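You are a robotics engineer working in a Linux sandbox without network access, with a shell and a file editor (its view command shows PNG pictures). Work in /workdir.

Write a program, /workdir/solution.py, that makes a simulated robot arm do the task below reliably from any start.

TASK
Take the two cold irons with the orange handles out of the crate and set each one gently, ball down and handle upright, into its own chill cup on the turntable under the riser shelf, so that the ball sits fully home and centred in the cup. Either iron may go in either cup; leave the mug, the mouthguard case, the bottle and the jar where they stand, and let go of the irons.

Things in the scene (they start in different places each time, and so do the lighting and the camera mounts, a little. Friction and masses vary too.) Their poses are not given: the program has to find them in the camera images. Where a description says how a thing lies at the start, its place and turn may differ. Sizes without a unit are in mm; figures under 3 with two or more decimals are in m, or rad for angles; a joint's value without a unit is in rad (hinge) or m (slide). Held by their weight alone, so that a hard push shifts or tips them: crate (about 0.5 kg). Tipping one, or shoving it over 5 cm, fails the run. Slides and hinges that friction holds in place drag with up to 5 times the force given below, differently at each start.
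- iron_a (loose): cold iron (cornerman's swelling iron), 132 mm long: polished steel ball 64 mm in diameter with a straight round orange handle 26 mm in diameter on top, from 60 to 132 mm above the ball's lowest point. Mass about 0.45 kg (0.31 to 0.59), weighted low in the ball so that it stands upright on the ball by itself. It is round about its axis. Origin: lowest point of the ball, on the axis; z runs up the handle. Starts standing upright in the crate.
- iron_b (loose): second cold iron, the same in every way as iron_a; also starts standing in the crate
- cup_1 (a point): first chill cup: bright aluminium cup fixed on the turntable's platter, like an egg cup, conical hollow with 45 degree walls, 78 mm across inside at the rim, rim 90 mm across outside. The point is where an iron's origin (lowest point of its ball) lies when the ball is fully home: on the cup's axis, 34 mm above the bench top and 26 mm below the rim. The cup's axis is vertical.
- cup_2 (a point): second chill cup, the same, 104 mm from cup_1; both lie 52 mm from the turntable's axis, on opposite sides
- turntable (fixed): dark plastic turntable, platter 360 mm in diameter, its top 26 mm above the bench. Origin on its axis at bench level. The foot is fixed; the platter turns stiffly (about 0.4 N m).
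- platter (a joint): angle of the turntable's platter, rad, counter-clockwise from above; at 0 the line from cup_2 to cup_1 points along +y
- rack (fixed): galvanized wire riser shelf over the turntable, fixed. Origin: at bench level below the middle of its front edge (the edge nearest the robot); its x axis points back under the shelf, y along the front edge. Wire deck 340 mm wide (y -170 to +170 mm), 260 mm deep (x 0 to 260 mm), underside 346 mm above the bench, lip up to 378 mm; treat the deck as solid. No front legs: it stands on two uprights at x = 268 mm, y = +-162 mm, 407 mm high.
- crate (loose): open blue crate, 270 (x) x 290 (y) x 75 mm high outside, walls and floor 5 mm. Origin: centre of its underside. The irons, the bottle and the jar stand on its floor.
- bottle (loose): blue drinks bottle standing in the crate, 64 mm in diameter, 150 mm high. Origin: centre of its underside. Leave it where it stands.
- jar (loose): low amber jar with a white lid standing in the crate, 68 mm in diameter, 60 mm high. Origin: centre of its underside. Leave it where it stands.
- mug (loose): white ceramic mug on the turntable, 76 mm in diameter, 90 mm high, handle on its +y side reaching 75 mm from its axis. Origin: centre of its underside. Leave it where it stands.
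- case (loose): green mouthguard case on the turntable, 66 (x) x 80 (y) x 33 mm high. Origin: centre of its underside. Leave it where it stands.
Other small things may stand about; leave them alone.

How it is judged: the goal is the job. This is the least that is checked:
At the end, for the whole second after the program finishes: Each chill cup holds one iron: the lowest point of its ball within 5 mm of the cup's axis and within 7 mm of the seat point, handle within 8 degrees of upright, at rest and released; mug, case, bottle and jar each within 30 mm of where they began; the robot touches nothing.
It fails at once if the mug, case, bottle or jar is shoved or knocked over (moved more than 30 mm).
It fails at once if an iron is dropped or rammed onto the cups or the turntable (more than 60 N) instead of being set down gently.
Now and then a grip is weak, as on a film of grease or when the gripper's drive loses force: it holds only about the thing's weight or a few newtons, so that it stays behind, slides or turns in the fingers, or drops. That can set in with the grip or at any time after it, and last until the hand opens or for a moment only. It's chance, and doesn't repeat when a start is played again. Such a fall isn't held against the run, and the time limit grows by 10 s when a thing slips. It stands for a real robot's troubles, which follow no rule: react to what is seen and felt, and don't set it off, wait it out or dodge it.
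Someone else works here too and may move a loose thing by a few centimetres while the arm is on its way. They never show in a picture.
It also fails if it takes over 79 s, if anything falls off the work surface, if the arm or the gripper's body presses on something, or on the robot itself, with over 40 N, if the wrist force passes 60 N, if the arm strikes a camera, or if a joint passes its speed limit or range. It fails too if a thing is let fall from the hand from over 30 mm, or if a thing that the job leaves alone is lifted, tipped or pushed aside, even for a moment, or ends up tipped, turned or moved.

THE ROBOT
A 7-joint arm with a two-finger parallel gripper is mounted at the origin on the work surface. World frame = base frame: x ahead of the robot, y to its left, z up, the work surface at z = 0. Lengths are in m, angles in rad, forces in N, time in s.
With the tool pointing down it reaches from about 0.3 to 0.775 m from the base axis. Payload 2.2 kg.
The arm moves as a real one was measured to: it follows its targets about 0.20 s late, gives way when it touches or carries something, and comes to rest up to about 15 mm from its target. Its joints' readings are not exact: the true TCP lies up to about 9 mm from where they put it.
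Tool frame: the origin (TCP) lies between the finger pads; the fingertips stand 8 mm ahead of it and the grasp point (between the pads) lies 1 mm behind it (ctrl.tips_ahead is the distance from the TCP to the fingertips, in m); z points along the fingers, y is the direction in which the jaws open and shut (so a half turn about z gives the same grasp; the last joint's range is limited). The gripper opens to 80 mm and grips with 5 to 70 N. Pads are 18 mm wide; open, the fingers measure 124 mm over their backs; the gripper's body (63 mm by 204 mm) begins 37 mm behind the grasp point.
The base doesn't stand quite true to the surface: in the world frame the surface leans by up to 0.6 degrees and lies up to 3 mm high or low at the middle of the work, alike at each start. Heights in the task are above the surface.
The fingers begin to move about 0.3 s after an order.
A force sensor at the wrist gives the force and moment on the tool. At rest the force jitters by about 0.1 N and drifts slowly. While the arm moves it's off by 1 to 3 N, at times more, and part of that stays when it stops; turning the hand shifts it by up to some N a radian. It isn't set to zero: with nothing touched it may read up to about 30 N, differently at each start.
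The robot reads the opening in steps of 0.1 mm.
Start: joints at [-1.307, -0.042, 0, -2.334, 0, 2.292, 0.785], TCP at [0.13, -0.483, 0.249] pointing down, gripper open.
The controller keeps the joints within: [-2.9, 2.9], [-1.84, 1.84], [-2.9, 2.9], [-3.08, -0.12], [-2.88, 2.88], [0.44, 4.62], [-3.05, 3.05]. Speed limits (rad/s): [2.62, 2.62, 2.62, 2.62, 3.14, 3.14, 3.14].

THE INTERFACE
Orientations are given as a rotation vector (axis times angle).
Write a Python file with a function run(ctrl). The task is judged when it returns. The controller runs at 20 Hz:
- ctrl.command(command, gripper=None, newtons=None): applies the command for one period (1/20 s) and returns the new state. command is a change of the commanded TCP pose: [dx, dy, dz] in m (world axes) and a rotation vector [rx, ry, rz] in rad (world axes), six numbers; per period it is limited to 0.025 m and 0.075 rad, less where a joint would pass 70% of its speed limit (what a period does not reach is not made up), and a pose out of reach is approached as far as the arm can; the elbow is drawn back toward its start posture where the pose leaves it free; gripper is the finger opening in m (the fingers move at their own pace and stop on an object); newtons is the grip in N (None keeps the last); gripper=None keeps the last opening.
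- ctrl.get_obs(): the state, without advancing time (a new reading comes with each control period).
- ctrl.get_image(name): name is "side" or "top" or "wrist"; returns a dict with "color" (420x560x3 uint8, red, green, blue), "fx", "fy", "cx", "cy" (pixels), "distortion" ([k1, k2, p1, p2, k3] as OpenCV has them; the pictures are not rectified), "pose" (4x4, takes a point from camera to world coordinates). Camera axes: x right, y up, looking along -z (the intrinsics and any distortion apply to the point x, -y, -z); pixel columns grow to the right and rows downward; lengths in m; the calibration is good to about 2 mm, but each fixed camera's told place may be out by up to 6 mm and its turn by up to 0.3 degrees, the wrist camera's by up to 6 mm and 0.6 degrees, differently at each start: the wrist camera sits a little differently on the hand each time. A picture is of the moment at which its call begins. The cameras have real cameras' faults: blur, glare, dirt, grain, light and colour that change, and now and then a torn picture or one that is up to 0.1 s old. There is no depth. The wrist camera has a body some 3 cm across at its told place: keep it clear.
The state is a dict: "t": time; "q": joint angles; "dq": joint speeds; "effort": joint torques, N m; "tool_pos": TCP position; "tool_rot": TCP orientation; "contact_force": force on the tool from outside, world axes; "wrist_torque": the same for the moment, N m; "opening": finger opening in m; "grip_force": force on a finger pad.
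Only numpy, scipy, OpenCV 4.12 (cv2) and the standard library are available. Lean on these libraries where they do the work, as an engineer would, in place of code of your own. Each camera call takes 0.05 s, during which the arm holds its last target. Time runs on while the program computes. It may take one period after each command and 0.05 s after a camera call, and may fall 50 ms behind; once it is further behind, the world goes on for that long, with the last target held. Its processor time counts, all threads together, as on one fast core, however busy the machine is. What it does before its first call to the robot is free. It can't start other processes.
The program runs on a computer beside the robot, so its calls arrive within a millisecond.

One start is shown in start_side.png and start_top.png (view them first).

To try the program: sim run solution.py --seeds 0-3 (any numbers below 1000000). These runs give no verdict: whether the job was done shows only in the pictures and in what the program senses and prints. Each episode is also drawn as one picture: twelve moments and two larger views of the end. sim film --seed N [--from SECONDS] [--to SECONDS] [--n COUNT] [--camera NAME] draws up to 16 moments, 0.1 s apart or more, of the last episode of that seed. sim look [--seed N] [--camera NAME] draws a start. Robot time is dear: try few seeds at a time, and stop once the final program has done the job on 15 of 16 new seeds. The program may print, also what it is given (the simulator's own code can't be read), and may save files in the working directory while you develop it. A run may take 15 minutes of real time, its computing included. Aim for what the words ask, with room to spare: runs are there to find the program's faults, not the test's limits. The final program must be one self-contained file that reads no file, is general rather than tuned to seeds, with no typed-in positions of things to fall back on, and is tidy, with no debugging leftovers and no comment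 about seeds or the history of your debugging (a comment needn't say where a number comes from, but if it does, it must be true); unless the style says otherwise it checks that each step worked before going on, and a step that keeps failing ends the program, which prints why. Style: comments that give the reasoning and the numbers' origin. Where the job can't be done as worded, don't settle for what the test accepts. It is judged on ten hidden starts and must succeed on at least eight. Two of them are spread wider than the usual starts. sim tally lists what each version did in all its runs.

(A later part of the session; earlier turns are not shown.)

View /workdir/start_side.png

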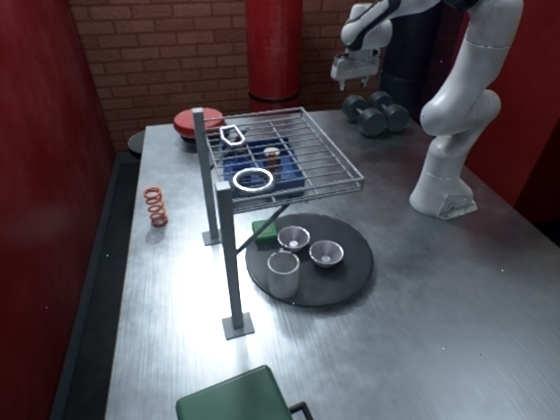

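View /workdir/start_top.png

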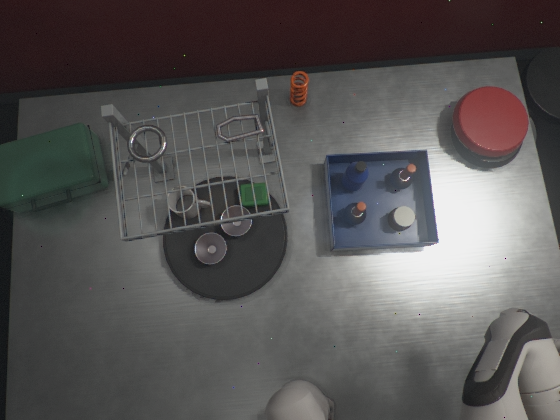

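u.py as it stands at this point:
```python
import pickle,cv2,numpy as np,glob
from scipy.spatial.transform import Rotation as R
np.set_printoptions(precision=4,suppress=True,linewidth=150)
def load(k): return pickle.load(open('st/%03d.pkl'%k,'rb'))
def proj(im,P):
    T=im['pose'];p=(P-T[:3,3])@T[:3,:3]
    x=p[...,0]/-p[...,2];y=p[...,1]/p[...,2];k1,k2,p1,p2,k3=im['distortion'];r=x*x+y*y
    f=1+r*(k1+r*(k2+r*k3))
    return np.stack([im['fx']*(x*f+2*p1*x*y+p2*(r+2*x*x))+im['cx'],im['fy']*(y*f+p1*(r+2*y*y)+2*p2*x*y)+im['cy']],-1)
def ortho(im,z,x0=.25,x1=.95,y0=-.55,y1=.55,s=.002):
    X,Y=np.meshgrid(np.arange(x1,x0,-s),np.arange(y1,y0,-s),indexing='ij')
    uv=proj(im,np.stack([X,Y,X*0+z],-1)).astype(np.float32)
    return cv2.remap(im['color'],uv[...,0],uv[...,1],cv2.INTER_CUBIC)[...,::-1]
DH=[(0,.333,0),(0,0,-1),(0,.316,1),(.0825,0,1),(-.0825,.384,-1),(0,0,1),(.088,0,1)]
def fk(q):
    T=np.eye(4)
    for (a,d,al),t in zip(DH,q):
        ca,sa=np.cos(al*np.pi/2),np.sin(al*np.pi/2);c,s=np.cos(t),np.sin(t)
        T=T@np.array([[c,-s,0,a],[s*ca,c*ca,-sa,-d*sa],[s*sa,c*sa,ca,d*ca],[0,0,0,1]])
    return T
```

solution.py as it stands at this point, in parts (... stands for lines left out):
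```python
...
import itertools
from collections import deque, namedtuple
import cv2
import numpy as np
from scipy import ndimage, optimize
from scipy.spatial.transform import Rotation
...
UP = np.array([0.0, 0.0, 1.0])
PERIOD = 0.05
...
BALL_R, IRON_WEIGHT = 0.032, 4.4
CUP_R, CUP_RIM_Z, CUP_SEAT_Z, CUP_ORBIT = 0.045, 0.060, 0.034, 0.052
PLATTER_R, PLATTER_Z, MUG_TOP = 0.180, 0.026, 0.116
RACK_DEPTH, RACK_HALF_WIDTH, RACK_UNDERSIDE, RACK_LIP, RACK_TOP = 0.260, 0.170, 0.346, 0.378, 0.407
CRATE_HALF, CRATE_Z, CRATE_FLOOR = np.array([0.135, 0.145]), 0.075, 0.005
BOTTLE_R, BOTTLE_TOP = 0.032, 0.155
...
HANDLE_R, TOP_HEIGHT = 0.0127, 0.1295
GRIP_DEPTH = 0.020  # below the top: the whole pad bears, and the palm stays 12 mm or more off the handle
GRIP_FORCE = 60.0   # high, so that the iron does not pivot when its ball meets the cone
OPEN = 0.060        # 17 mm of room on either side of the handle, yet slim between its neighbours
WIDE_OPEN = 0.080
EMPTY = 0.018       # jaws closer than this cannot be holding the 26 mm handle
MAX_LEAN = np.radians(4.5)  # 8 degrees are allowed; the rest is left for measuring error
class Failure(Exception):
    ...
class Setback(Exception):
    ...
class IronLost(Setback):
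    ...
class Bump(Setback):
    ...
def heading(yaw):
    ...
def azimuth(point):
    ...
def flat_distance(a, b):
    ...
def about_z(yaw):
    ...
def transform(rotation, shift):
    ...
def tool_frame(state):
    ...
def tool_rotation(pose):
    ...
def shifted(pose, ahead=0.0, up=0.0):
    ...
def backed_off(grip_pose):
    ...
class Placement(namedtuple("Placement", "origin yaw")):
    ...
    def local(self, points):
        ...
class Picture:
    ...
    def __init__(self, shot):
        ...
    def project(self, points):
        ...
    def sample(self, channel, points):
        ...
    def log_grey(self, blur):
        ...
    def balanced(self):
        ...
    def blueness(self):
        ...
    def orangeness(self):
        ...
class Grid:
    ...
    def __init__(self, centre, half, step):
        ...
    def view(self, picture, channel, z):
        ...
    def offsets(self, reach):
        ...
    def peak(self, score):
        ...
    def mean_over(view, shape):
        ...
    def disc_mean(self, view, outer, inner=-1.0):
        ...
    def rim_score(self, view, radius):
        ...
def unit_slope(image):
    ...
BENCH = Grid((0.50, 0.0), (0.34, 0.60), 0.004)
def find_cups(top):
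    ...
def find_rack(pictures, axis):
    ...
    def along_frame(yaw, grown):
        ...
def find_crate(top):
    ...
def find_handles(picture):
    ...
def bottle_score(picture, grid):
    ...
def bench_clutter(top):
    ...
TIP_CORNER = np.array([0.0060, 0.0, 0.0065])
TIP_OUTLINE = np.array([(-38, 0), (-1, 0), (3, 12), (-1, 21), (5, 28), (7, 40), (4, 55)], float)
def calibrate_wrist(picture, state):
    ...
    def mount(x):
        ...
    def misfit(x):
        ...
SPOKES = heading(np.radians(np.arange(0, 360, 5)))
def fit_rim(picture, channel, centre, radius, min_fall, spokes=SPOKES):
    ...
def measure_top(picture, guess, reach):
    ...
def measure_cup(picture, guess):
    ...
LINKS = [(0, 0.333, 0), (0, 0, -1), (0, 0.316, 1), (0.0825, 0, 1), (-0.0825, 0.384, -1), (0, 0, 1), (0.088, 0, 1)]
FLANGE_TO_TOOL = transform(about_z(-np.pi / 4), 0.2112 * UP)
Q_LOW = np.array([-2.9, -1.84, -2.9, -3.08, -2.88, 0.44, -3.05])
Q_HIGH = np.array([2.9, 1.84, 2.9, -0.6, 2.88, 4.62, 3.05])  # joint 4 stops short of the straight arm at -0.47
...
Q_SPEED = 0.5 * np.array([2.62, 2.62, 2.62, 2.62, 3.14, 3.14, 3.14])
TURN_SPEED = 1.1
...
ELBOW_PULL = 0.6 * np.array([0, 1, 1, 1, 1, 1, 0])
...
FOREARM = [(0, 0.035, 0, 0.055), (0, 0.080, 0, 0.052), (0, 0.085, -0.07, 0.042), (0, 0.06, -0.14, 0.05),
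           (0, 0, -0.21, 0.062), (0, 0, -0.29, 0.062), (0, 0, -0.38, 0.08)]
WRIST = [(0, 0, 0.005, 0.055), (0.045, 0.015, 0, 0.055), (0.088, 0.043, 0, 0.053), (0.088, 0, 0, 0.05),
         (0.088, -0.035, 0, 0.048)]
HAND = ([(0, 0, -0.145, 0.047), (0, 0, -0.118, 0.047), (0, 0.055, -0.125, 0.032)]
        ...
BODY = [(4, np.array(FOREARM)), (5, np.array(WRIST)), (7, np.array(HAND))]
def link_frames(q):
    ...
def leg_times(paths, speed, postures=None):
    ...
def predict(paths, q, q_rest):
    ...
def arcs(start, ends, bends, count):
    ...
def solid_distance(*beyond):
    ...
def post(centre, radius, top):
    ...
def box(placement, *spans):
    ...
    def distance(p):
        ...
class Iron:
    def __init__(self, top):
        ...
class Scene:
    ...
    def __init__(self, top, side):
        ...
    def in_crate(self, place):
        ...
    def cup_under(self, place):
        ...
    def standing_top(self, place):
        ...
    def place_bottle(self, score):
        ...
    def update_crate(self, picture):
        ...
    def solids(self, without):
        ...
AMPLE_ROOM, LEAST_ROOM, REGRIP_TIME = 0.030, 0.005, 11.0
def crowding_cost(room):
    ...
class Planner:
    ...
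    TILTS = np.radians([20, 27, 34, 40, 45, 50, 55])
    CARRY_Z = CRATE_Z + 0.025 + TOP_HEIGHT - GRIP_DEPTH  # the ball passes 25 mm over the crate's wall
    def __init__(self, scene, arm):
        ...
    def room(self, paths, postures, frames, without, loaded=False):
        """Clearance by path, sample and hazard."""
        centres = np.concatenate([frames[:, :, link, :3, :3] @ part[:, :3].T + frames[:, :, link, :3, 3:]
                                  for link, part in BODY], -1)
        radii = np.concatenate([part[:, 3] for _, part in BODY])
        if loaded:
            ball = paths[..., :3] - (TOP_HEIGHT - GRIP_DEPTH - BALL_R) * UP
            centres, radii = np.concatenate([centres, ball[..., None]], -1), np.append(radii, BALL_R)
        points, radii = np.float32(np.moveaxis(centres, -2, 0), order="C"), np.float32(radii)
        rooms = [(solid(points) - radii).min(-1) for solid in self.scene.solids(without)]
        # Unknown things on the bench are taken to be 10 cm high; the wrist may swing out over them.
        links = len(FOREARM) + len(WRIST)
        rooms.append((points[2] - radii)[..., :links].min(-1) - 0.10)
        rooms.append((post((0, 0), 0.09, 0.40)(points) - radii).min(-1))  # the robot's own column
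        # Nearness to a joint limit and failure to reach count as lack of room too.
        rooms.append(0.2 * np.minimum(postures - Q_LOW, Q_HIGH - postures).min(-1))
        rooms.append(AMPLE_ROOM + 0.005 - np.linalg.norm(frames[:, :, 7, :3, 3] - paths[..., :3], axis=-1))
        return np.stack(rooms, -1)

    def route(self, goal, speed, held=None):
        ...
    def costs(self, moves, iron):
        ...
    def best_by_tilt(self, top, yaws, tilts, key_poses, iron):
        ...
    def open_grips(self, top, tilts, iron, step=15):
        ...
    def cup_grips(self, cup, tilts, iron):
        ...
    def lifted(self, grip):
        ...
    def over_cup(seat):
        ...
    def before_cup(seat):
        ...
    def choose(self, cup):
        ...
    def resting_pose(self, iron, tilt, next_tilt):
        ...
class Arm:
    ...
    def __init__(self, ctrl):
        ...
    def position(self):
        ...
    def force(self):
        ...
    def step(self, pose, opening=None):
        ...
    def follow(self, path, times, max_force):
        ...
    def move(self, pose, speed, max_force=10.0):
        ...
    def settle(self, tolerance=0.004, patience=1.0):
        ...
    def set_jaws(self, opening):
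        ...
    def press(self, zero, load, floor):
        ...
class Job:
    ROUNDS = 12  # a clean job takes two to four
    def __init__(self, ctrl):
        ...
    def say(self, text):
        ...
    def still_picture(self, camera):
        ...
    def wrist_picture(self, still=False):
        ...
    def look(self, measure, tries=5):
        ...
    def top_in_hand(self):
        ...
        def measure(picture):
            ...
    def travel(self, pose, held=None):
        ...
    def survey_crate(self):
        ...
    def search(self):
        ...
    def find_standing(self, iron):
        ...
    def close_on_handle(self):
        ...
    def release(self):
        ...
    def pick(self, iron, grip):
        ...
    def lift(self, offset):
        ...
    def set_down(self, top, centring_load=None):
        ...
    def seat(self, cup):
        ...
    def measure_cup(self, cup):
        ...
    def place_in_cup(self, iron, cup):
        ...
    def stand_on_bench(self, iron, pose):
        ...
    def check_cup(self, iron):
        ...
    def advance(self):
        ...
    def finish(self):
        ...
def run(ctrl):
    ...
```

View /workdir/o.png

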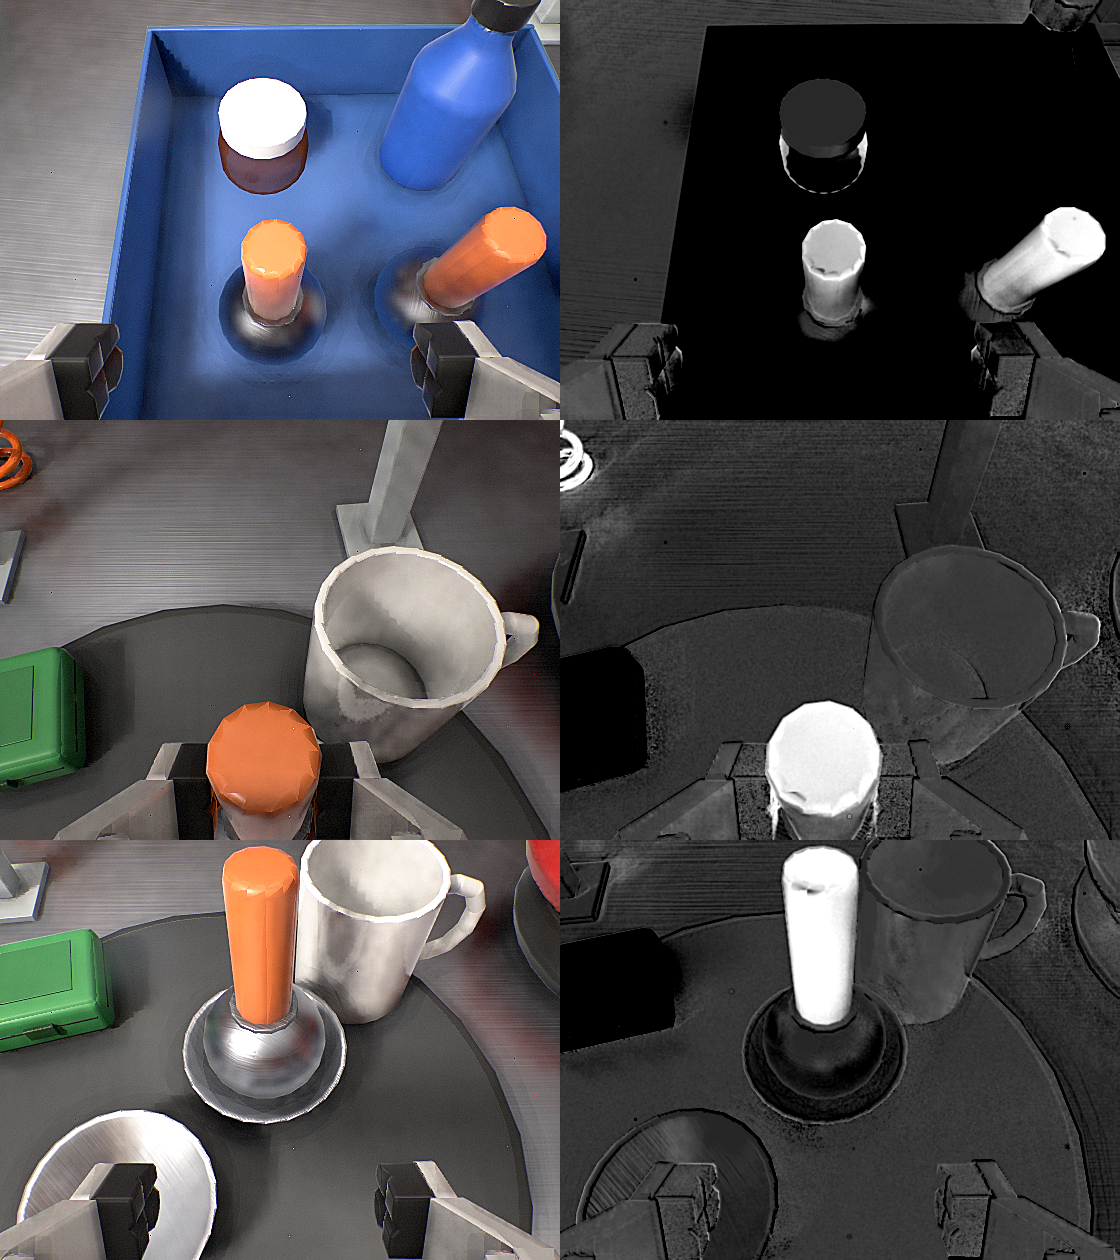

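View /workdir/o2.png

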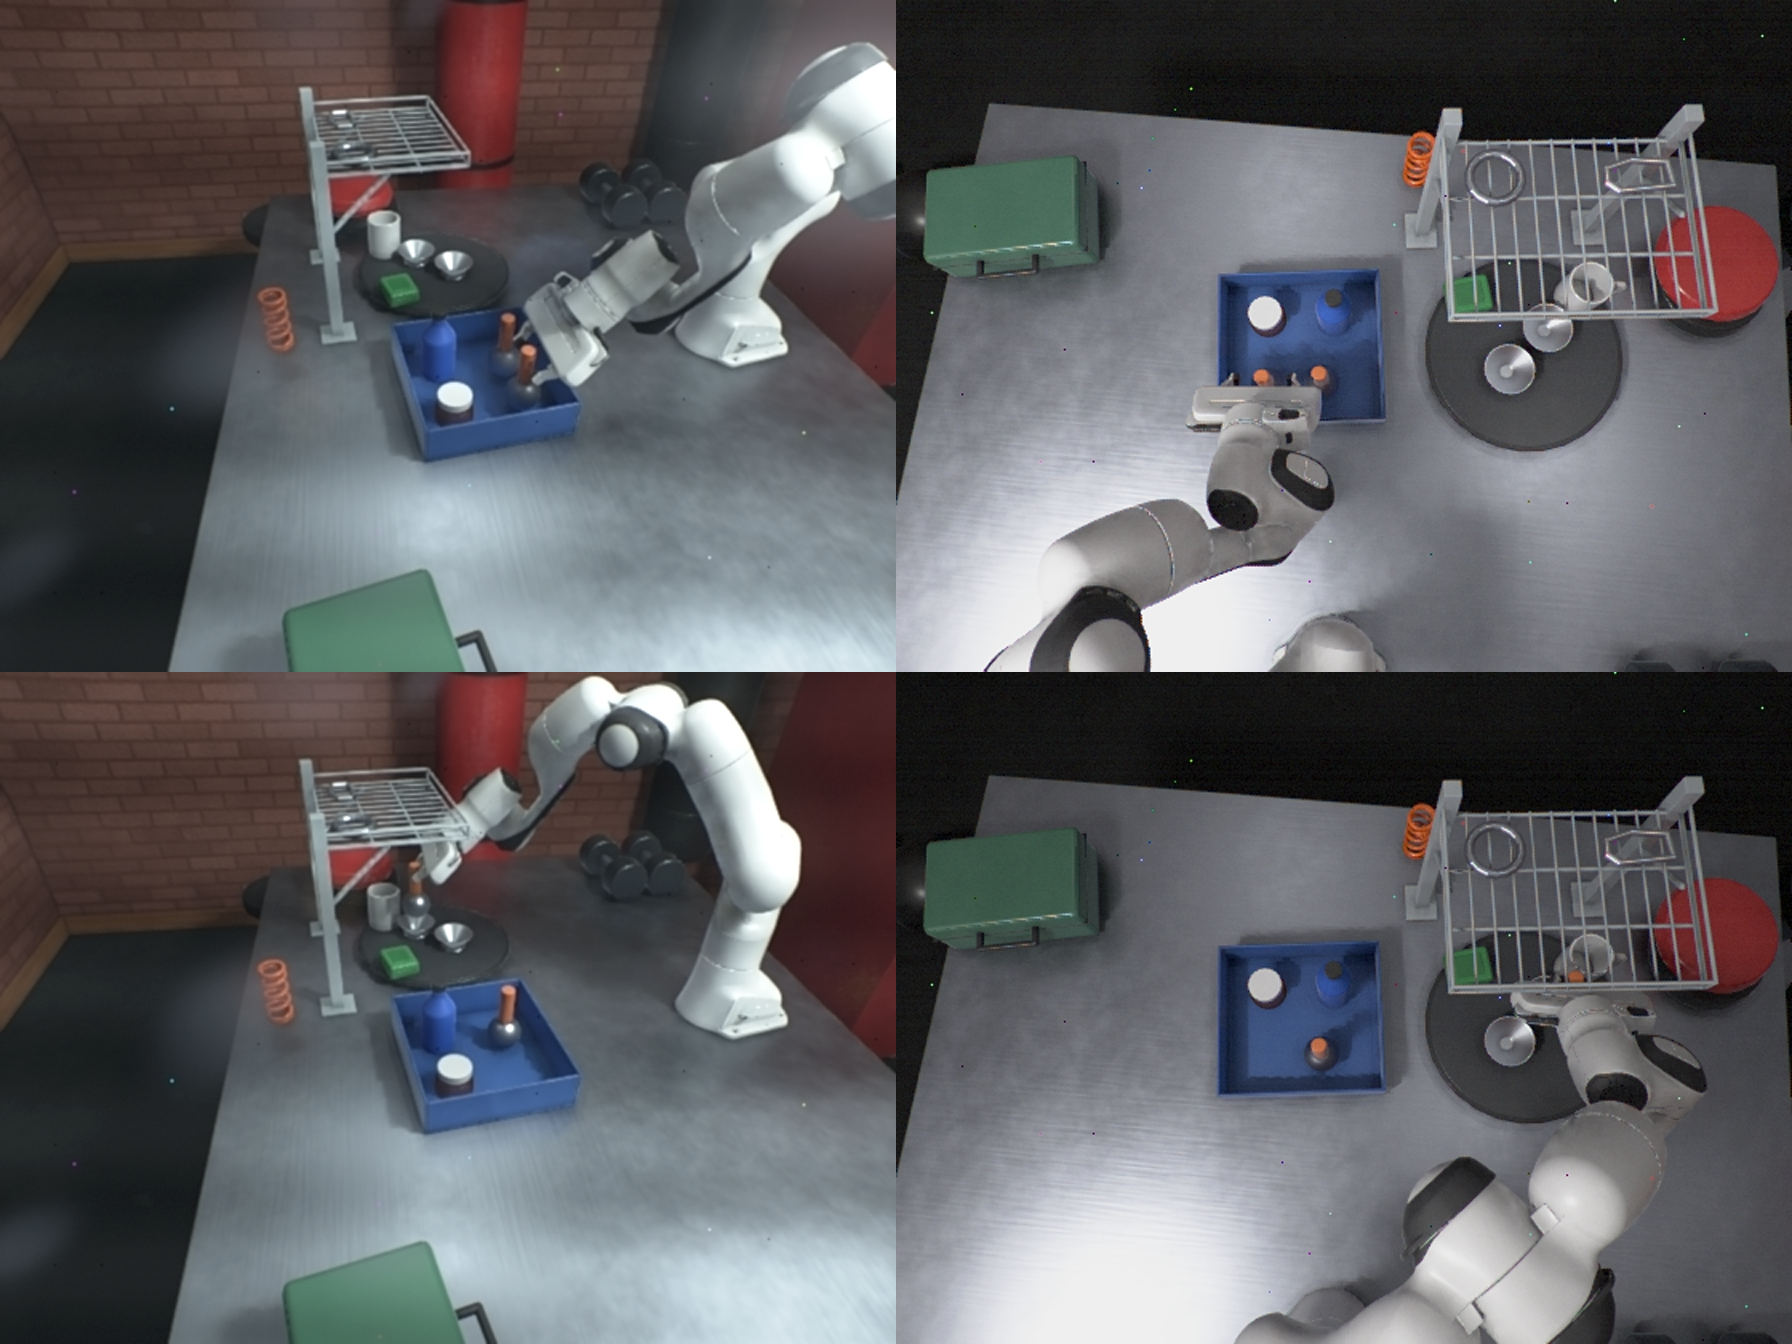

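```bash
cd /workdir; sed -i 's/np.float32(np.moveaxis(centres, -2, 0), order="C")/np.moveaxis(centres, -2, 0).astype(np.float32, order="C")/' solution.py; OMP_NUM_THREADS=1 python3 t8.py
```

```text
0 scene t 0.5 rack -3.0 [0.015 0.017] bottle [ 0.494 -0.163]
  cup 0 0.08 0.06 [-62.  55.] [1.451] -3.0 [7.542] 1.3s r35(14) z0.40 | 1.3s r35(14) z0.40 | 1.0s r25(1) z0.24
  cup 1 0.07 0.07 [18. 20.] [0.831] 9.0 [4.137] 1.8s r26(4) z0.41 | 0.7s r35(14) z0.40 | 1.4s r23(0) z0.25
1 scene t 0.53 rack -15.0 [0.026 0.011] bottle [ 0.445 -0.217]
  cup 0 0.09 0.07 [-74.  55.] [1.441] -15.0 [1.144] 1.1s r35(14) z0.40 | 1.4s r35(14) z0.40 | 1.2s r25(1) z0.25
  cup 1 0.06 0.07 [ 1. 45.] [0.932] -15.0 [0.872] 1.7s r34(4) z0.40 | 1.7s r34(14) z0.40 | 2.5s r25(1) z0.32
2 scene t 0.49 rack -1.0 [ 0.02  -0.008] bottle [0.644 0.131]
  cup 0 0.09 0.07 [38. 55.] [0.67] -49.0 [inf] 2.0s r35(14) z0.42 | 1.8s r35(14) z0.40 | 1.6s r-309(11) z0.25
  FAIL the hand cannot reach the cup
3 scene t 0.49 rack 13.0 [ 0.02  -0.004] bottle [0.702 0.284]
  cup 0 0.10 0.07 [29. 50.] [0.38] -35.0 [inf] 1.9s r35(14) z0.42 | 1.7s r35(14) z0.40 | 2.5s r-30(4) z0.32
  cup 1 0.06 0.07 [40. 50.] [0.347] -23.0 [0.248] 2.0s r6(4) z0.43 | 0.9s r35(14) z0.40 | 1.4s r25(1) z0.25
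4 scene t 0.51 rack -9.0 [ 0.02  -0.001] bottle [ 0.538 -0.186]
  cup 0 0.08 0.06 [-14.  55.] [0.416] -9.0 [0.415] 1.0s r35(14) z0.40 | 1.9s r35(14) z0.40 | 1.4s r25(1) z0.25
  FAIL the hand cannot reach the cup
5 scene t 0.52 rack 11.0 [0.017 0.005] bottle [0.459 0.033]
  cup 0 0.08 0.05 [-29.  50.] [1.068] -37.0 [inf] 1.6s r35(14) z0.40 | 1.3s r35(14) z0.40 | 2.1s r7(4) z0.32
  cup 1 0.06 0.06 [ 6. 27.] [2.227] -37.0 [8.226] 2.9s r8(4) z0.40 | 0.7s r35(14) z0.40 | 1.0s r16(0) z0.21
6 scene t 0.48 rack 17.0 [0.023 0.006] bottle [0.668 0.338]
  cup 0 0.09 0.06 [39. 55.] [0.406] 5.0 [1.672] 2.0s r35(14) z0.42 | 1.8s r35(14) z0.40 | 1.0s r25(1) z0.25
  FAIL there is no clear way to [ 0.51 -0.28  0.2   0.5   0.96]
7 scene t 0.44 rack 28.0 [ 0.026 -0.019] bottle [ 0.47  -0.059]
  FAIL there is no clear way to [ 0.39  0.31  0.2  -0.35  0.96]
8 scene t 0.55 rack -0.0 [0.032 0.012] bottle [ 0.503 -0.283]
  cup 0 0.09 0.06 [-64.  55.] [1.093] -0.0 [0.694] 1.1s r35(14) z0.40 | 1.3s r35(14) z0.40 | 1.2s r25(1) z0.23
  bench 0.18 [ 8. 20.] [0.985] [ 0.348 -0.4    0.11  -0.855  0.349] 2.0s r29(13) z0.40 | 0.8s r35(14) z0.40 | 1.0s r25(1) z0.30
  cup 1 0.06 0.07 [-19.  55.] [0.689] -48.0 [inf]  | 1.3s r35(14) z0.28 | 2.2s r24(4) z0.27
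9 scene t 0.46 rack 7.0 [ 0.019 -0.006] bottle [0.481 0.141]
  cup 0 0.08 0.04 [-32.  55.] [1.449] -29.0 [9.618] 1.8s r35(14) z0.42 | 1.2s r35(14) z0.40 | 1.5s r19(11) z0.30
  cup 1 0.06 0.06 [43. 45.] [3.288] -41.0 [inf] 2.6s r22(4) z0.46 | 1.7s r32(0) z0.40 | 1.6s r-10(4) z0.24
10 scene t 0.51 rack 6.0 [ 0.015 -0.014] bottle [0.585 0.047]
  cup 0 0.07 0.06 [37. 55.] [1.366] 6.0 [7.689] 1.6s r35(14) z0.40 | 1.6s r25(13) z0.40 | 1.0s r25(1) z0.24
  cup 1 0.05 0.05 [19. 34.] [0.049] -30.0 [0.048] 1.7s r27(4) z0.40 | 0.9s r33(13) z0.40 | 1.1s r25(1) z0.24
11 scene t 0.42 rack 4.0 [0.012 0.003] bottle [ 0.58  -0.058]
  cup 0 0.07 0.05 [27. 50.] [1.054] -44.0 [inf] 1.3s r35(14) z0.40 | 1.4s r35(14) z0.40 | 2.1s r-28(4) z0.28
  bench 0.16 [-7. 20.] [0.258] [ 0.428 -0.02   0.11   0.686  0.349] 2.2s r-43(4) z0.43 | 1.1s r10(13) z0.42 | 1.4s r11(4) z0.30
  cup 1 0.05 0.06 [12. 40.] [0.446] -44.0 [inf]  | 0.8s r35(14) z0.17 | 2.6s r-429(11) z0.25
```

View /workdir/o2.png

View /workdir/o.png

```bash
cd /workdir; cat > t9.py <<'E'
from u import load,pickle
from solution import *
np.set_printoptions(precision=2,suppress=True,linewidth=190)
class A: pass
for k in (0,3,4,5,7):
    d=load(k);sc=Scene(Picture(d['top']),Picture(d['side']))
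    a=A();a.state=dict(d['obs']);a.pose=np.r_[a.state['tool_pos'],-1.307,0];pl=Planner(sc,a)
    c=sc.cups[0];az=azimuth(c);print(k,'cup',c,'depth',sc.rack.local(c),'rack-az',np.degrees(sc.rack.yaw-az))
    for t in (27,34,40,45,50,55,60):
        row=''
        for y in (-45,-30,-15,0,15,30,45):
            g=np.r_[c[:2],.1435,az+np.radians(y),np.radians(t)]
            p0=np.r_[.5*heading(az)+.25*UP,az,0];p1=np.r_[.5*heading(az)+.25*UP,az,g[4]]
            mv=np.array([pl.before_cup(g),pl.over_cup(g),g,backed_off(g)])
            path=np.vstack([np.linspace(a.pose,p0,15),[p0]*3,np.linspace(p0,p1,15),np.linspace(p1,mv[0],12),mv])[None]
            q,f=predict(path,a.state['q'],pl.q_rest);r=pl.room(mv[None],q[:,-4:],f[:,-4:],None).min((0,1))
            row+=' | %3.0f %3.0f q5 %4.1f q6 %.1f'%(1000*r[4],1000*r[-2],q[0,-3,4],q[0,-3,5])
        print('  ',t,row)
E
python3 t9.py
```

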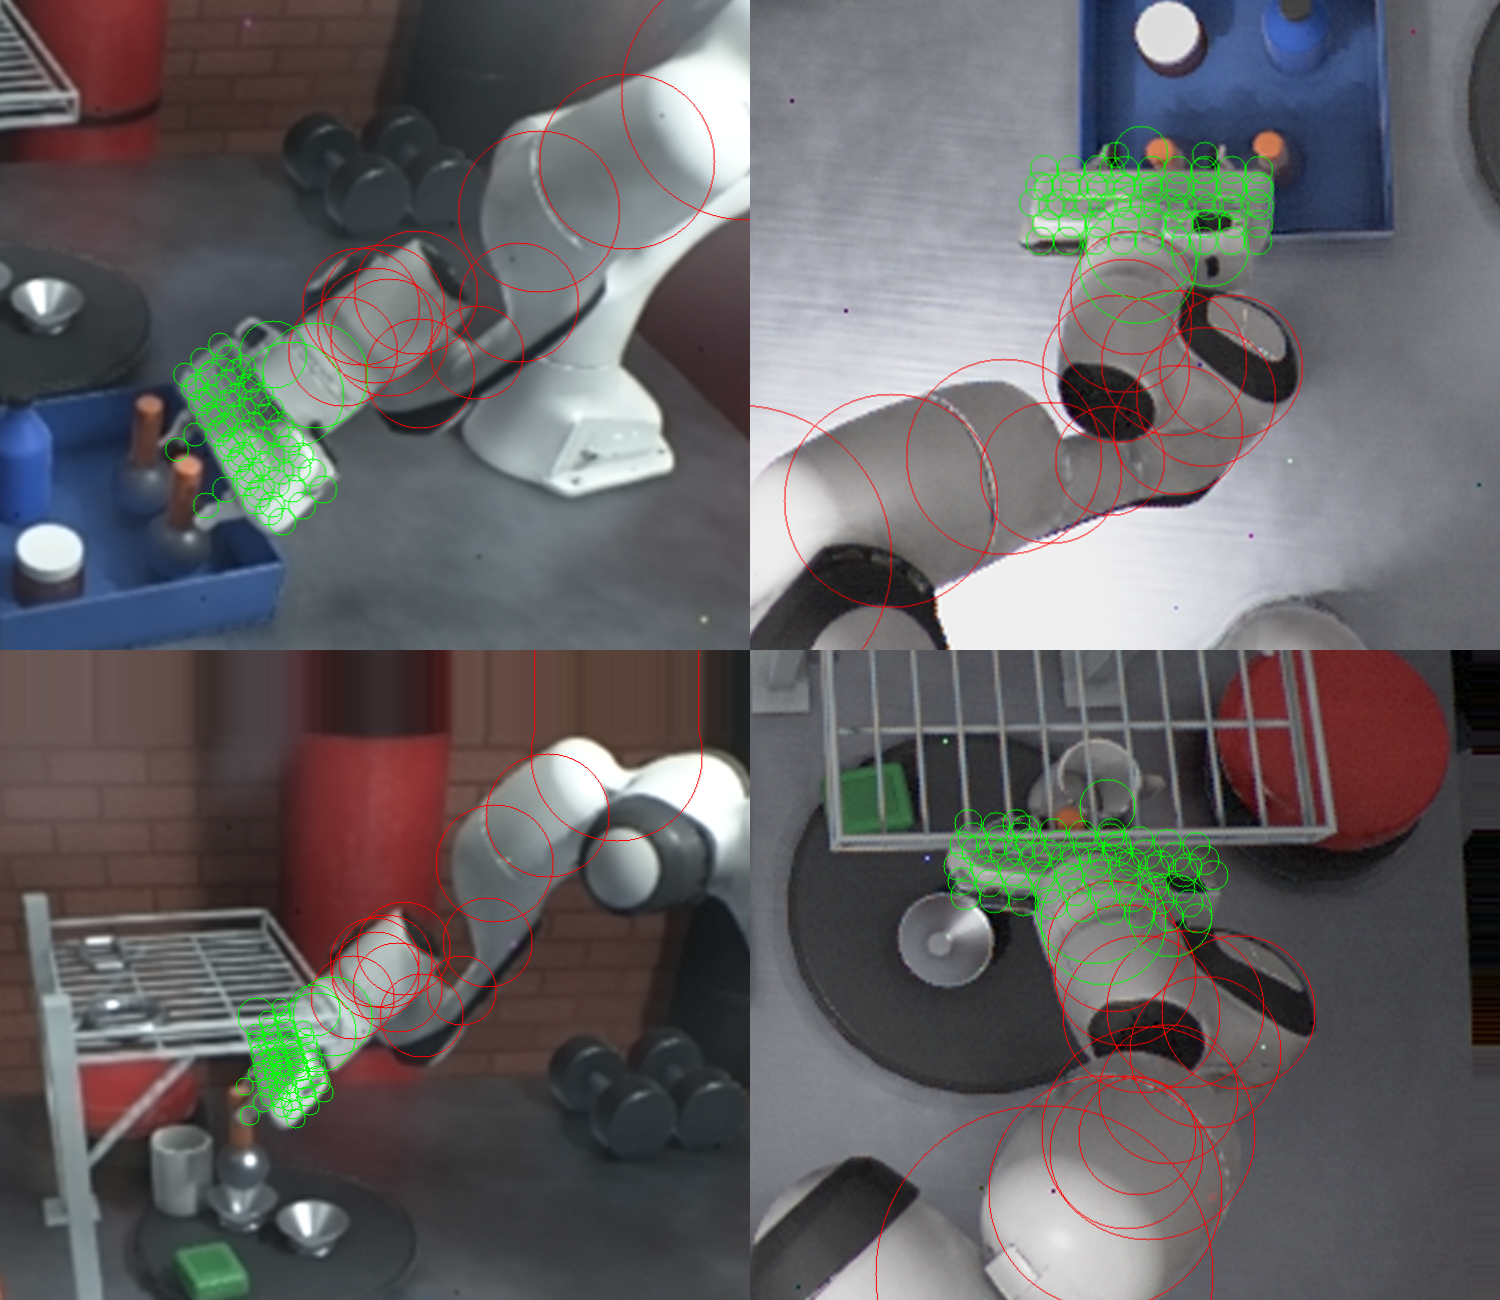

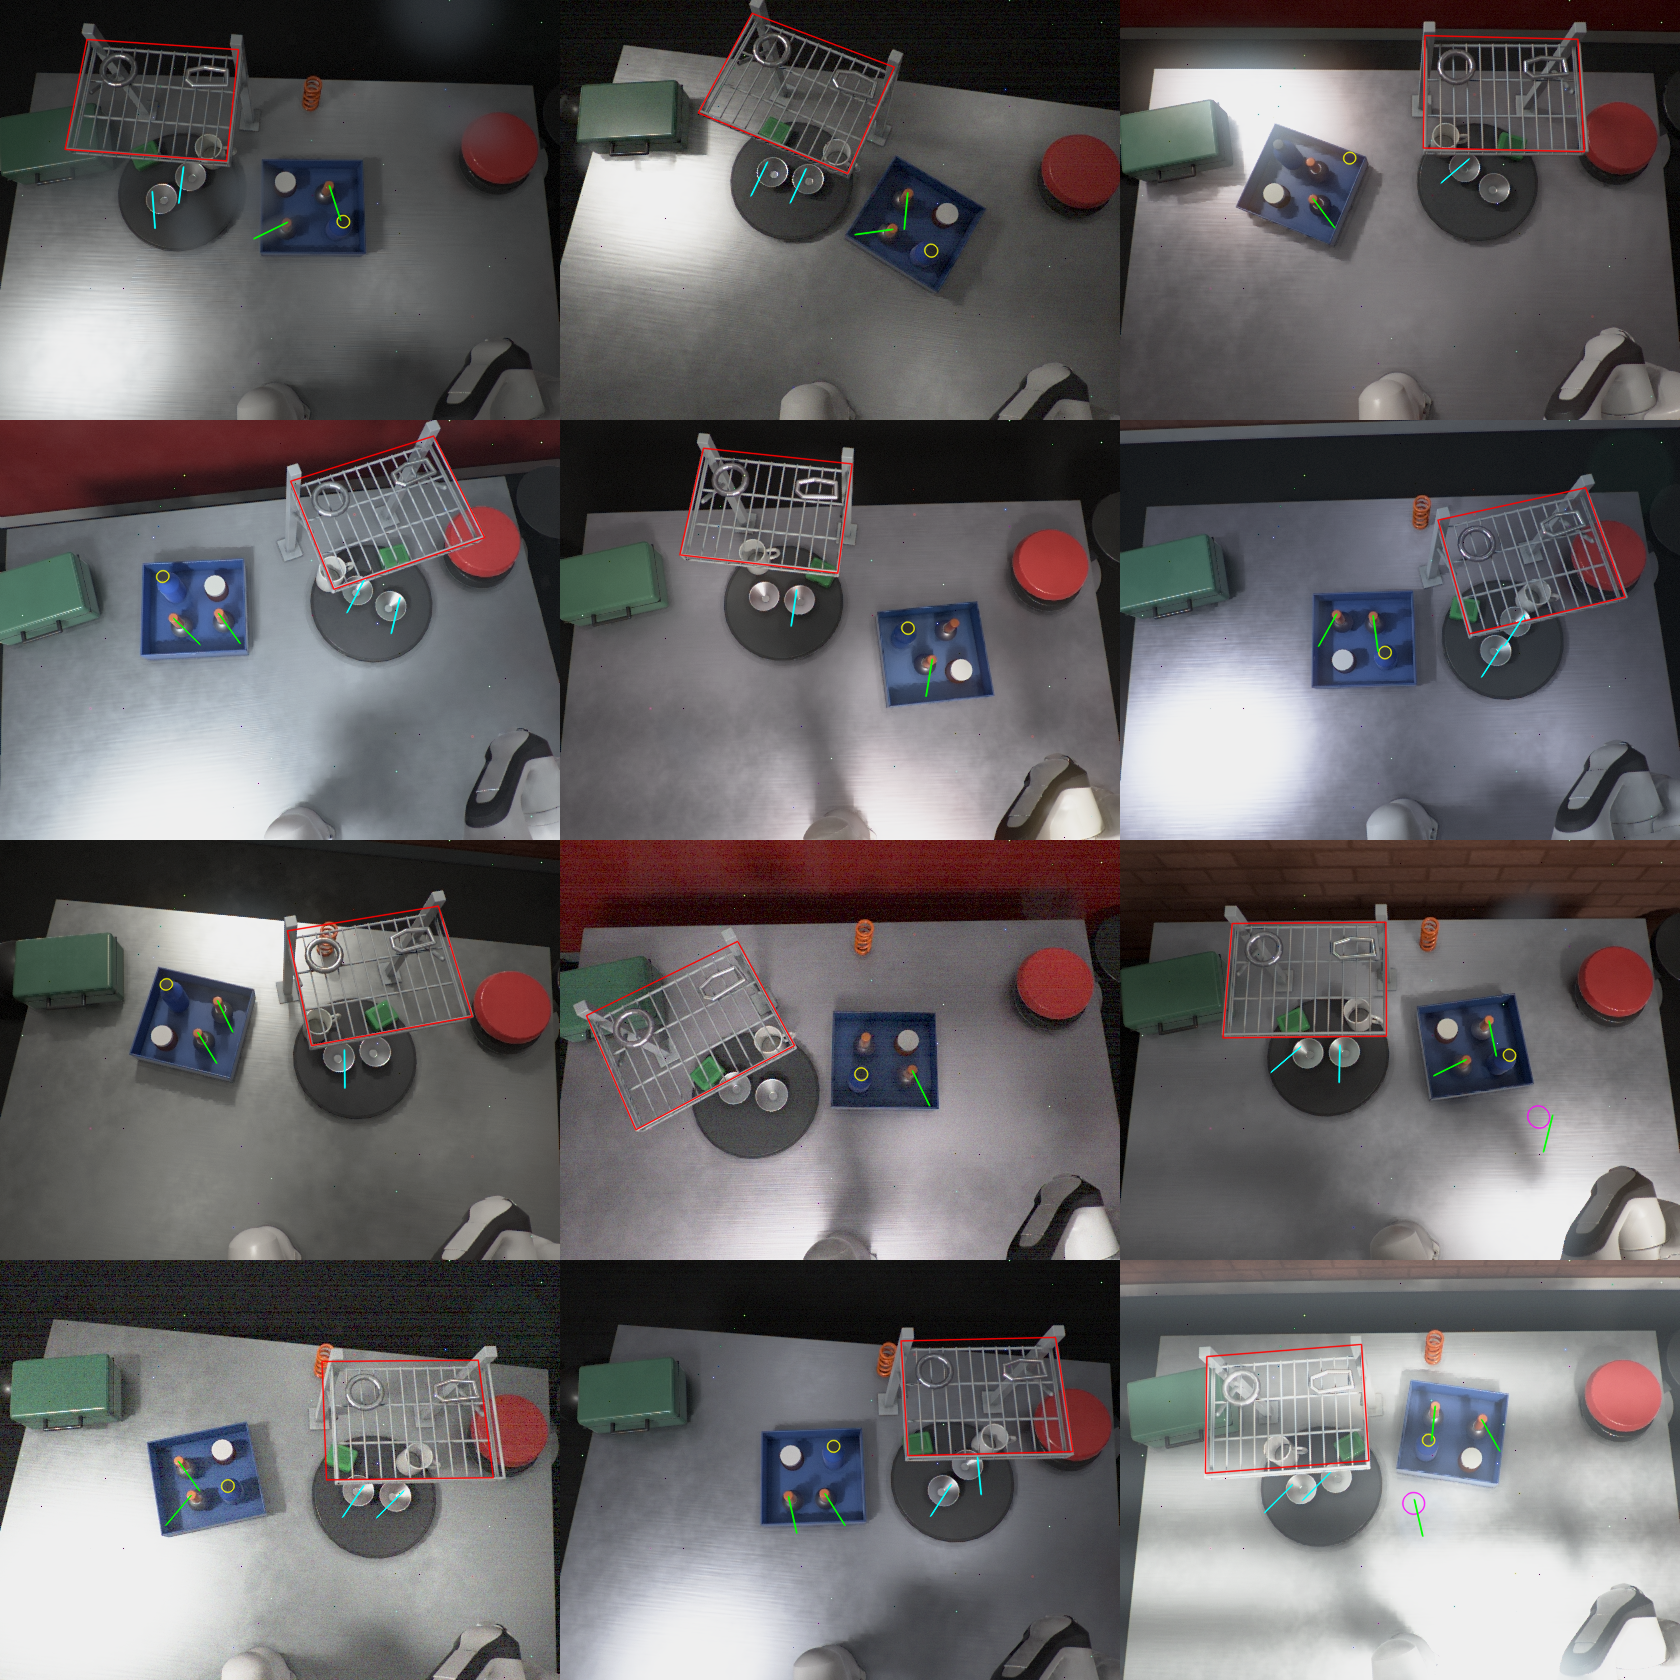

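```text
0 cup [0.63 0.26 0.06] depth [ 0.05 -0.02] rack-az -25.312797826541384
   27  | -28 131 q5 -0.9 q6 2.5 | -24 185 q5 -0.9 q6 2.7 | -25 173 q5 -0.7 q6 2.8 | -31 159 q5 -0.3 q6 2.9 | -40 163 q5  0.1 q6 2.9 | -52 181 q5  0.4 q6 2.8 | -74 204 q5  0.5 q6 2.6
   34  |  -7 123 q5  0.2 q6 2.8 |   4  88 q5  0.1 q6 3.0 |  13  34 q5  0.1 q6 3.1 | -11 150 q5 -0.4 q6 3.1 | -22 169 q5  0.8 q6 3.0 | -40 184 q5  1.0 q6 2.8 | -62 205 q5  1.0 q6 2.6
   40  | -65 102 q5  2.0 q6 4.1 | -43 157 q5  2.0 q6 3.8 |  13 163 q5  0.9 q6 3.2 |   6 145 q5 -0.6 q6 3.3 |   5 -30 q5  0.2 q6 3.3 | -27  35 q5 -0.3 q6 3.1 | -55  74 q5 -0.4 q6 2.9
   45  | -45 119 q5  2.1 q6 4.0 |  15 177 q5  1.0 q6 3.1 |  15 142 q5  0.3 q6 3.4 |  15 138 q5 -0.5 q6 3.5 |  -7 180 q5 -1.4 q6 3.6 | -40 129 q5 -1.6 q6 3.9 | -43  79 q5 -1.7 q6 4.2
   50  | -24 126 q5  2.1 q6 3.9 |  18 176 q5  1.0 q6 3.2 |  18 138 q5  0.3 q6 3.5 |  17 133 q5 -0.4 q6 3.6 |  17 165 q5 -1.0 q6 3.7 | -11 128 q5 -1.5 q6 3.9 | -28  83 q5 -1.7 q6 4.1
   55  |   3 122 q5  1.9 q6 3.9 |  25 176 q5  1.0 q6 3.4 |  25 136 q5  0.3 q6 3.6 |  22 131 q5 -0.3 q6 3.7 |  20 141 q5 -0.8 q6 3.8 |  10 114 q5 -1.3 q6 3.9 | -10  77 q5 -1.6 q6 4.1
   60  |  30 126 q5  1.9 q6 3.9 |  35 175 q5  1.0 q6 3.5 |  34 136 q5  0.3 q6 3.7 |  30 132 q5 -0.2 q6 3.9 |  25 114 q5 -0.7 q6 3.9 |  23  93 q5 -1.1 q6 4.0 |  10  64 q5 -1.5 q6 4.2
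3 cup [ 0.63 -0.24  0.06] depth [0.06 0.03] rack-az 33.649277285010974
   27  | -77 134 q5 -0.9 q6 2.5 | -70 182 q5 -0.9 q6 2.7 | -49 165 q5 -0.7 q6 2.9 | -39 152 q5 -0.2 q6 3.0 | -33 158 q5  0.2 q6 2.9 | -48 176 q5  0.5 q6 2.8 | -54 199 q5  0.6 q6 2.6
   34  | -62  54 q5  0.1 q6 2.8 | -52  20 q5  0.0 q6 3.0 | -23 -36 q5  0.0 q6 3.2 | -21 142 q5 -0.3 q6 3.2 | -63 167 q5  1.0 q6 3.0 | -68 180 q5  1.1 q6 2.8 | -61 200 q5  1.1 q6 2.5
   40  | -74  99 q5  1.9 q6 4.1 | -68 156 q5  1.9 q6 3.8 | -23 170 q5  1.1 q6 3.2 |  -5 135 q5 -0.4 q6 3.3 |   6 135 q5 -1.8 q6 3.7 |  12 107 q5 -0.4 q6 3.1 |   9 151 q5 -0.5 q6 2.9
   45  | -75 120 q5  2.1 q6 4.0 | -59 180 q5  2.0 q6 3.7 | -11 142 q5  0.5 q6 3.4 |   9 129 q5 -0.3 q6 3.5 |  15 168 q5 -1.3 q6 3.5 |  16 142 q5 -1.6 q6 3.8 |  16  90 q5 -1.8 q6 4.1
   50  | -48 125 q5  2.0 q6 3.9 | -20 202 q5  1.8 q6 3.6 |   3 136 q5  0.4 q6 3.5 |  17 126 q5 -0.3 q6 3.6 |  17 154 q5 -0.9 q6 3.7 |  18 138 q5 -1.5 q6 3.8 |  17  94 q5 -1.7 q6 4.1
   55  | -15 126 q5  1.9 q6 3.9 |  -4 188 q5  1.3 q6 3.5 |  18 134 q5  0.4 q6 3.7 |  20 124 q5 -0.2 q6 3.7 |  22 145 q5 -0.8 q6 3.8 |  23 123 q5 -1.3 q6 3.9 |  23  87 q5 -1.6 q6 4.1
   60  |  16 123 q5  1.8 q6 3.9 |  14 177 q5  1.1 q6 3.6 |  23 134 q5  0.4 q6 3.8 |  25 125 q5 -0.1 q6 3.9 |  29 118 q5 -0.6 q6 3.9 |  32 102 q5 -1.1 q6 4.0 |  31  74 q5 -1.5 q6 4.1
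4 cup [0.65 0.1  0.06] depth [ 0.02 -0.05] rack-az -17.753683394132533
   27  |  -4 126 q5 -1.0 q6 2.5 |   3 174 q5 -0.9 q6 2.7 |   5 157 q5 -0.8 q6 2.9 |   1 142 q5 -0.3 q6 3.0 |  -8 148 q5  0.2 q6 3.0 | -21 166 q5  0.5 q6 2.8 | -36 188 q5  0.6 q6 2.7
   34  |  15 128 q5  0.1 q6 2.8 |  14  94 q5  0.0 q6 3.0 |  14  37 q5 -0.0 q6 3.2 |  15 134 q5 -0.4 q6 3.2 |  10 158 q5  1.0 q6 3.0 |  -5 170 q5  1.1 q6 2.8 | -24 189 q5  1.1 q6 2.6
   40  | -47 110 q5  2.0 q6 4.0 | -21 165 q5  2.0 q6 3.8 |  14 156 q5  1.0 q6 3.2 |  17 127 q5 -0.5 q6 3.3 |  15  28 q5  0.1 q6 3.3 |  11  91 q5 -0.3 q6 3.1 | -15 132 q5 -0.4 q6 2.9
   45  | -30 128 q5  2.1 q6 3.9 |   7 177 q5  2.0 q6 3.6 |  24 129 q5  0.4 q6 3.4 |  23 121 q5 -0.4 q6 3.5 |  20 159 q5 -1.2 q6 3.6 |  12 128 q5 -1.5 q6 3.9 |  -6  83 q5 -1.7 q6 4.1
   50  | -10 132 q5  2.0 q6 3.9 |  36 173 q5  1.4 q6 3.2 |  35 124 q5  0.3 q6 3.6 |  32 117 q5 -0.3 q6 3.6 |  27 146 q5 -0.9 q6 3.7 |  21 125 q5 -1.4 q6 3.9 |   7  85 q5 -1.6 q6 4.1
   55  |  15 133 q5  1.9 q6 3.8 |  41 168 q5  1.1 q6 3.5 |  42 122 q5  0.3 q6 3.7 |  41 115 q5 -0.2 q6 3.8 |  36 134 q5 -0.8 q6 3.8 |  27 109 q5 -1.2 q6 3.9 |  20  77 q5 -1.5 q6 4.1
   60  |  45 132 q5  1.9 q6 3.8 |  46 162 q5  1.0 q6 3.6 |  46 122 q5  0.3 q6 3.8 |  45 116 q5 -0.2 q6 3.9 |  45 106 q5 -0.7 q6 4.0 |  34  86 q5 -1.1 q6 4.0 |  25  62 q5 -1.4 q6 4.2
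5 cup [ 0.55 -0.34  0.06] depth [ 0.05 -0.04] rack-az 43.20386107722016
   27  | -77 127 q5 -0.9 q6 2.6 | -74 161 q5 -0.9 q6 2.7 | -54 144 q5 -0.7 q6 2.9 | -40 129 q5 -0.2 q6 3.0 | -57 139 q5  0.4 q6 3.0 | -68 156 q5  0.7 q6 2.8 | -70 177 q5  0.7 q6 2.6
   34  | -78  28 q5  0.0 q6 2.9 | -61  -7 q5 -0.1 q6 3.1 | -33 -68 q5 -0.1 q6 3.2 | -23 119 q5 -0.3 q6 3.2 | -73 151 q5  1.2 q6 3.0 | -75 160 q5  1.2 q6 2.7 | -70 179 q5  1.2 q6 2.5
   40  | -83 103 q5  1.9 q6 4.1 | -79 161 q5  1.8 q6 3.8 | -75 158 q5  1.6 q6 3.2 |  -8 112 q5 -0.3 q6 3.4 |   6 168 q5 -1.5 q6 3.7 |  14 112 q5 -0.4 q6 3.2 |  15 156 q5 -0.5 q6 2.9
   45  | -82 128 q5  2.0 q6 3.9 | -69 190 q5  1.8 q6 3.6 | -22 125 q5  0.6 q6 3.5 |   6 107 q5 -0.3 q6 3.5 |  16 141 q5 -1.1 q6 3.6 |  16 144 q5 -1.6 q6 3.8 |  16  96 q5 -1.7 q6 4.1
   50  | -59 131 q5  1.9 q6 3.9 | -51 177 q5  1.5 q6 3.5 |  -8 117 q5  0.5 q6 3.6 |  17 104 q5 -0.2 q6 3.7 |  18 130 q5 -0.8 q6 3.7 |  19 137 q5 -1.4 q6 3.8 |  19  98 q5 -1.7 q6 4.0
   55  | -61 130 q5  1.8 q6 3.9 | -34 165 q5  1.2 q6 3.6 |   5 114 q5  0.4 q6 3.7 |  20 103 q5 -0.1 q6 3.8 |  23 125 q5 -0.7 q6 3.8 |  26 119 q5 -1.2 q6 3.9 |  27  89 q5 -1.6 q6 4.1
   60  | -32 124 q5  1.7 q6 3.9 | -15 153 q5  1.1 q6 3.7 |  15 114 q5  0.4 q6 3.8 |  24 104 q5 -0.1 q6 3.9 |  30 110 q5 -0.6 q6 4.0 |  35  97 q5 -1.1 q6 4.0 |  36  75 q5 -1.5 q6 4.1
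7 cup [0.45 0.28 0.06] depth [0.06 0.02] rack-az -3.9233436905197445
   27  | -33  98 q5 -0.3 q6 2.9 | -35  76 q5 -0.6 q6 3.0 | -37  62 q5 -1.1 q6 2.9 | -30  59 q5 -0.2 q6 3.2 | -33  76 q5  0.8 q6 3.0 | -44  89 q5  0.9 q6 2.9 | -52 107 q5  0.9 q6 2.7
   34  | -26  87 q5  0.1 q6 3.0 | -13  65 q5  0.0 q6 3.2 |  -5  52 q5 -0.1 q6 3.3 |  -7  48 q5 -0.5 q6 3.4 | -68  92 q5  1.6 q6 3.0 | -63  91 q5  1.4 q6 2.8 | -66 106 q5  1.2 q6 2.7
   40  | -38 135 q5  1.8 q6 3.9 | -40 120 q5  1.5 q6 3.7 |   8  66 q5  0.8 q6 3.5 |  10  40 q5 -0.4 q6 3.6 |  12  27 q5  0.1 q6 3.5 |  -3  60 q5 -0.1 q6 3.3 | -24  85 q5 -0.3 q6 3.1
   45  | -19 151 q5  1.8 q6 3.8 |  15 103 q5  1.3 q6 3.6 |  17  53 q5  0.5 q6 3.6 |  16  36 q5 -0.3 q6 3.7 |  15  64 q5 -0.9 q6 3.8 |   9 108 q5 -1.3 q6 4.0 | -12  92 q5 -0.8 q6 3.1
   50  |   8 150 q5  1.7 q6 3.8 |  18  92 q5  1.0 q6 3.7 |  18  47 q5  0.4 q6 3.8 |  18  35 q5 -0.2 q6 3.9 |  17  57 q5 -0.7 q6 3.9 |  17 101 q5 -1.1 q6 4.0 |   2  75 q5 -1.5 q6 4.1
   55  |  19 147 q5  1.6 q6 3.8 |  21  85 q5  0.9 q6 3.8 |  23  44 q5  0.3 q6 3.9 |  23  36 q5 -0.2 q6 4.0 |  21  56 q5 -0.6 q6 4.1 |  20  81 q5 -1.0 q6 4.1 |  16  61 q5 -1.4 q6 4.2
   60  |  23 140 q5  1.6 q6 3.8 |  27  82 q5  0.9 q6 3.9 |  31  45 q5  0.3 q6 4.0 |  31  38 q5 -0.1 q6 4.1 |  29  58 q5 -0.6 q6 4.2 |  25  54 q5 -1.0 q6 4.2 |  23  42 q5 -1.3 q6 4.3
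```

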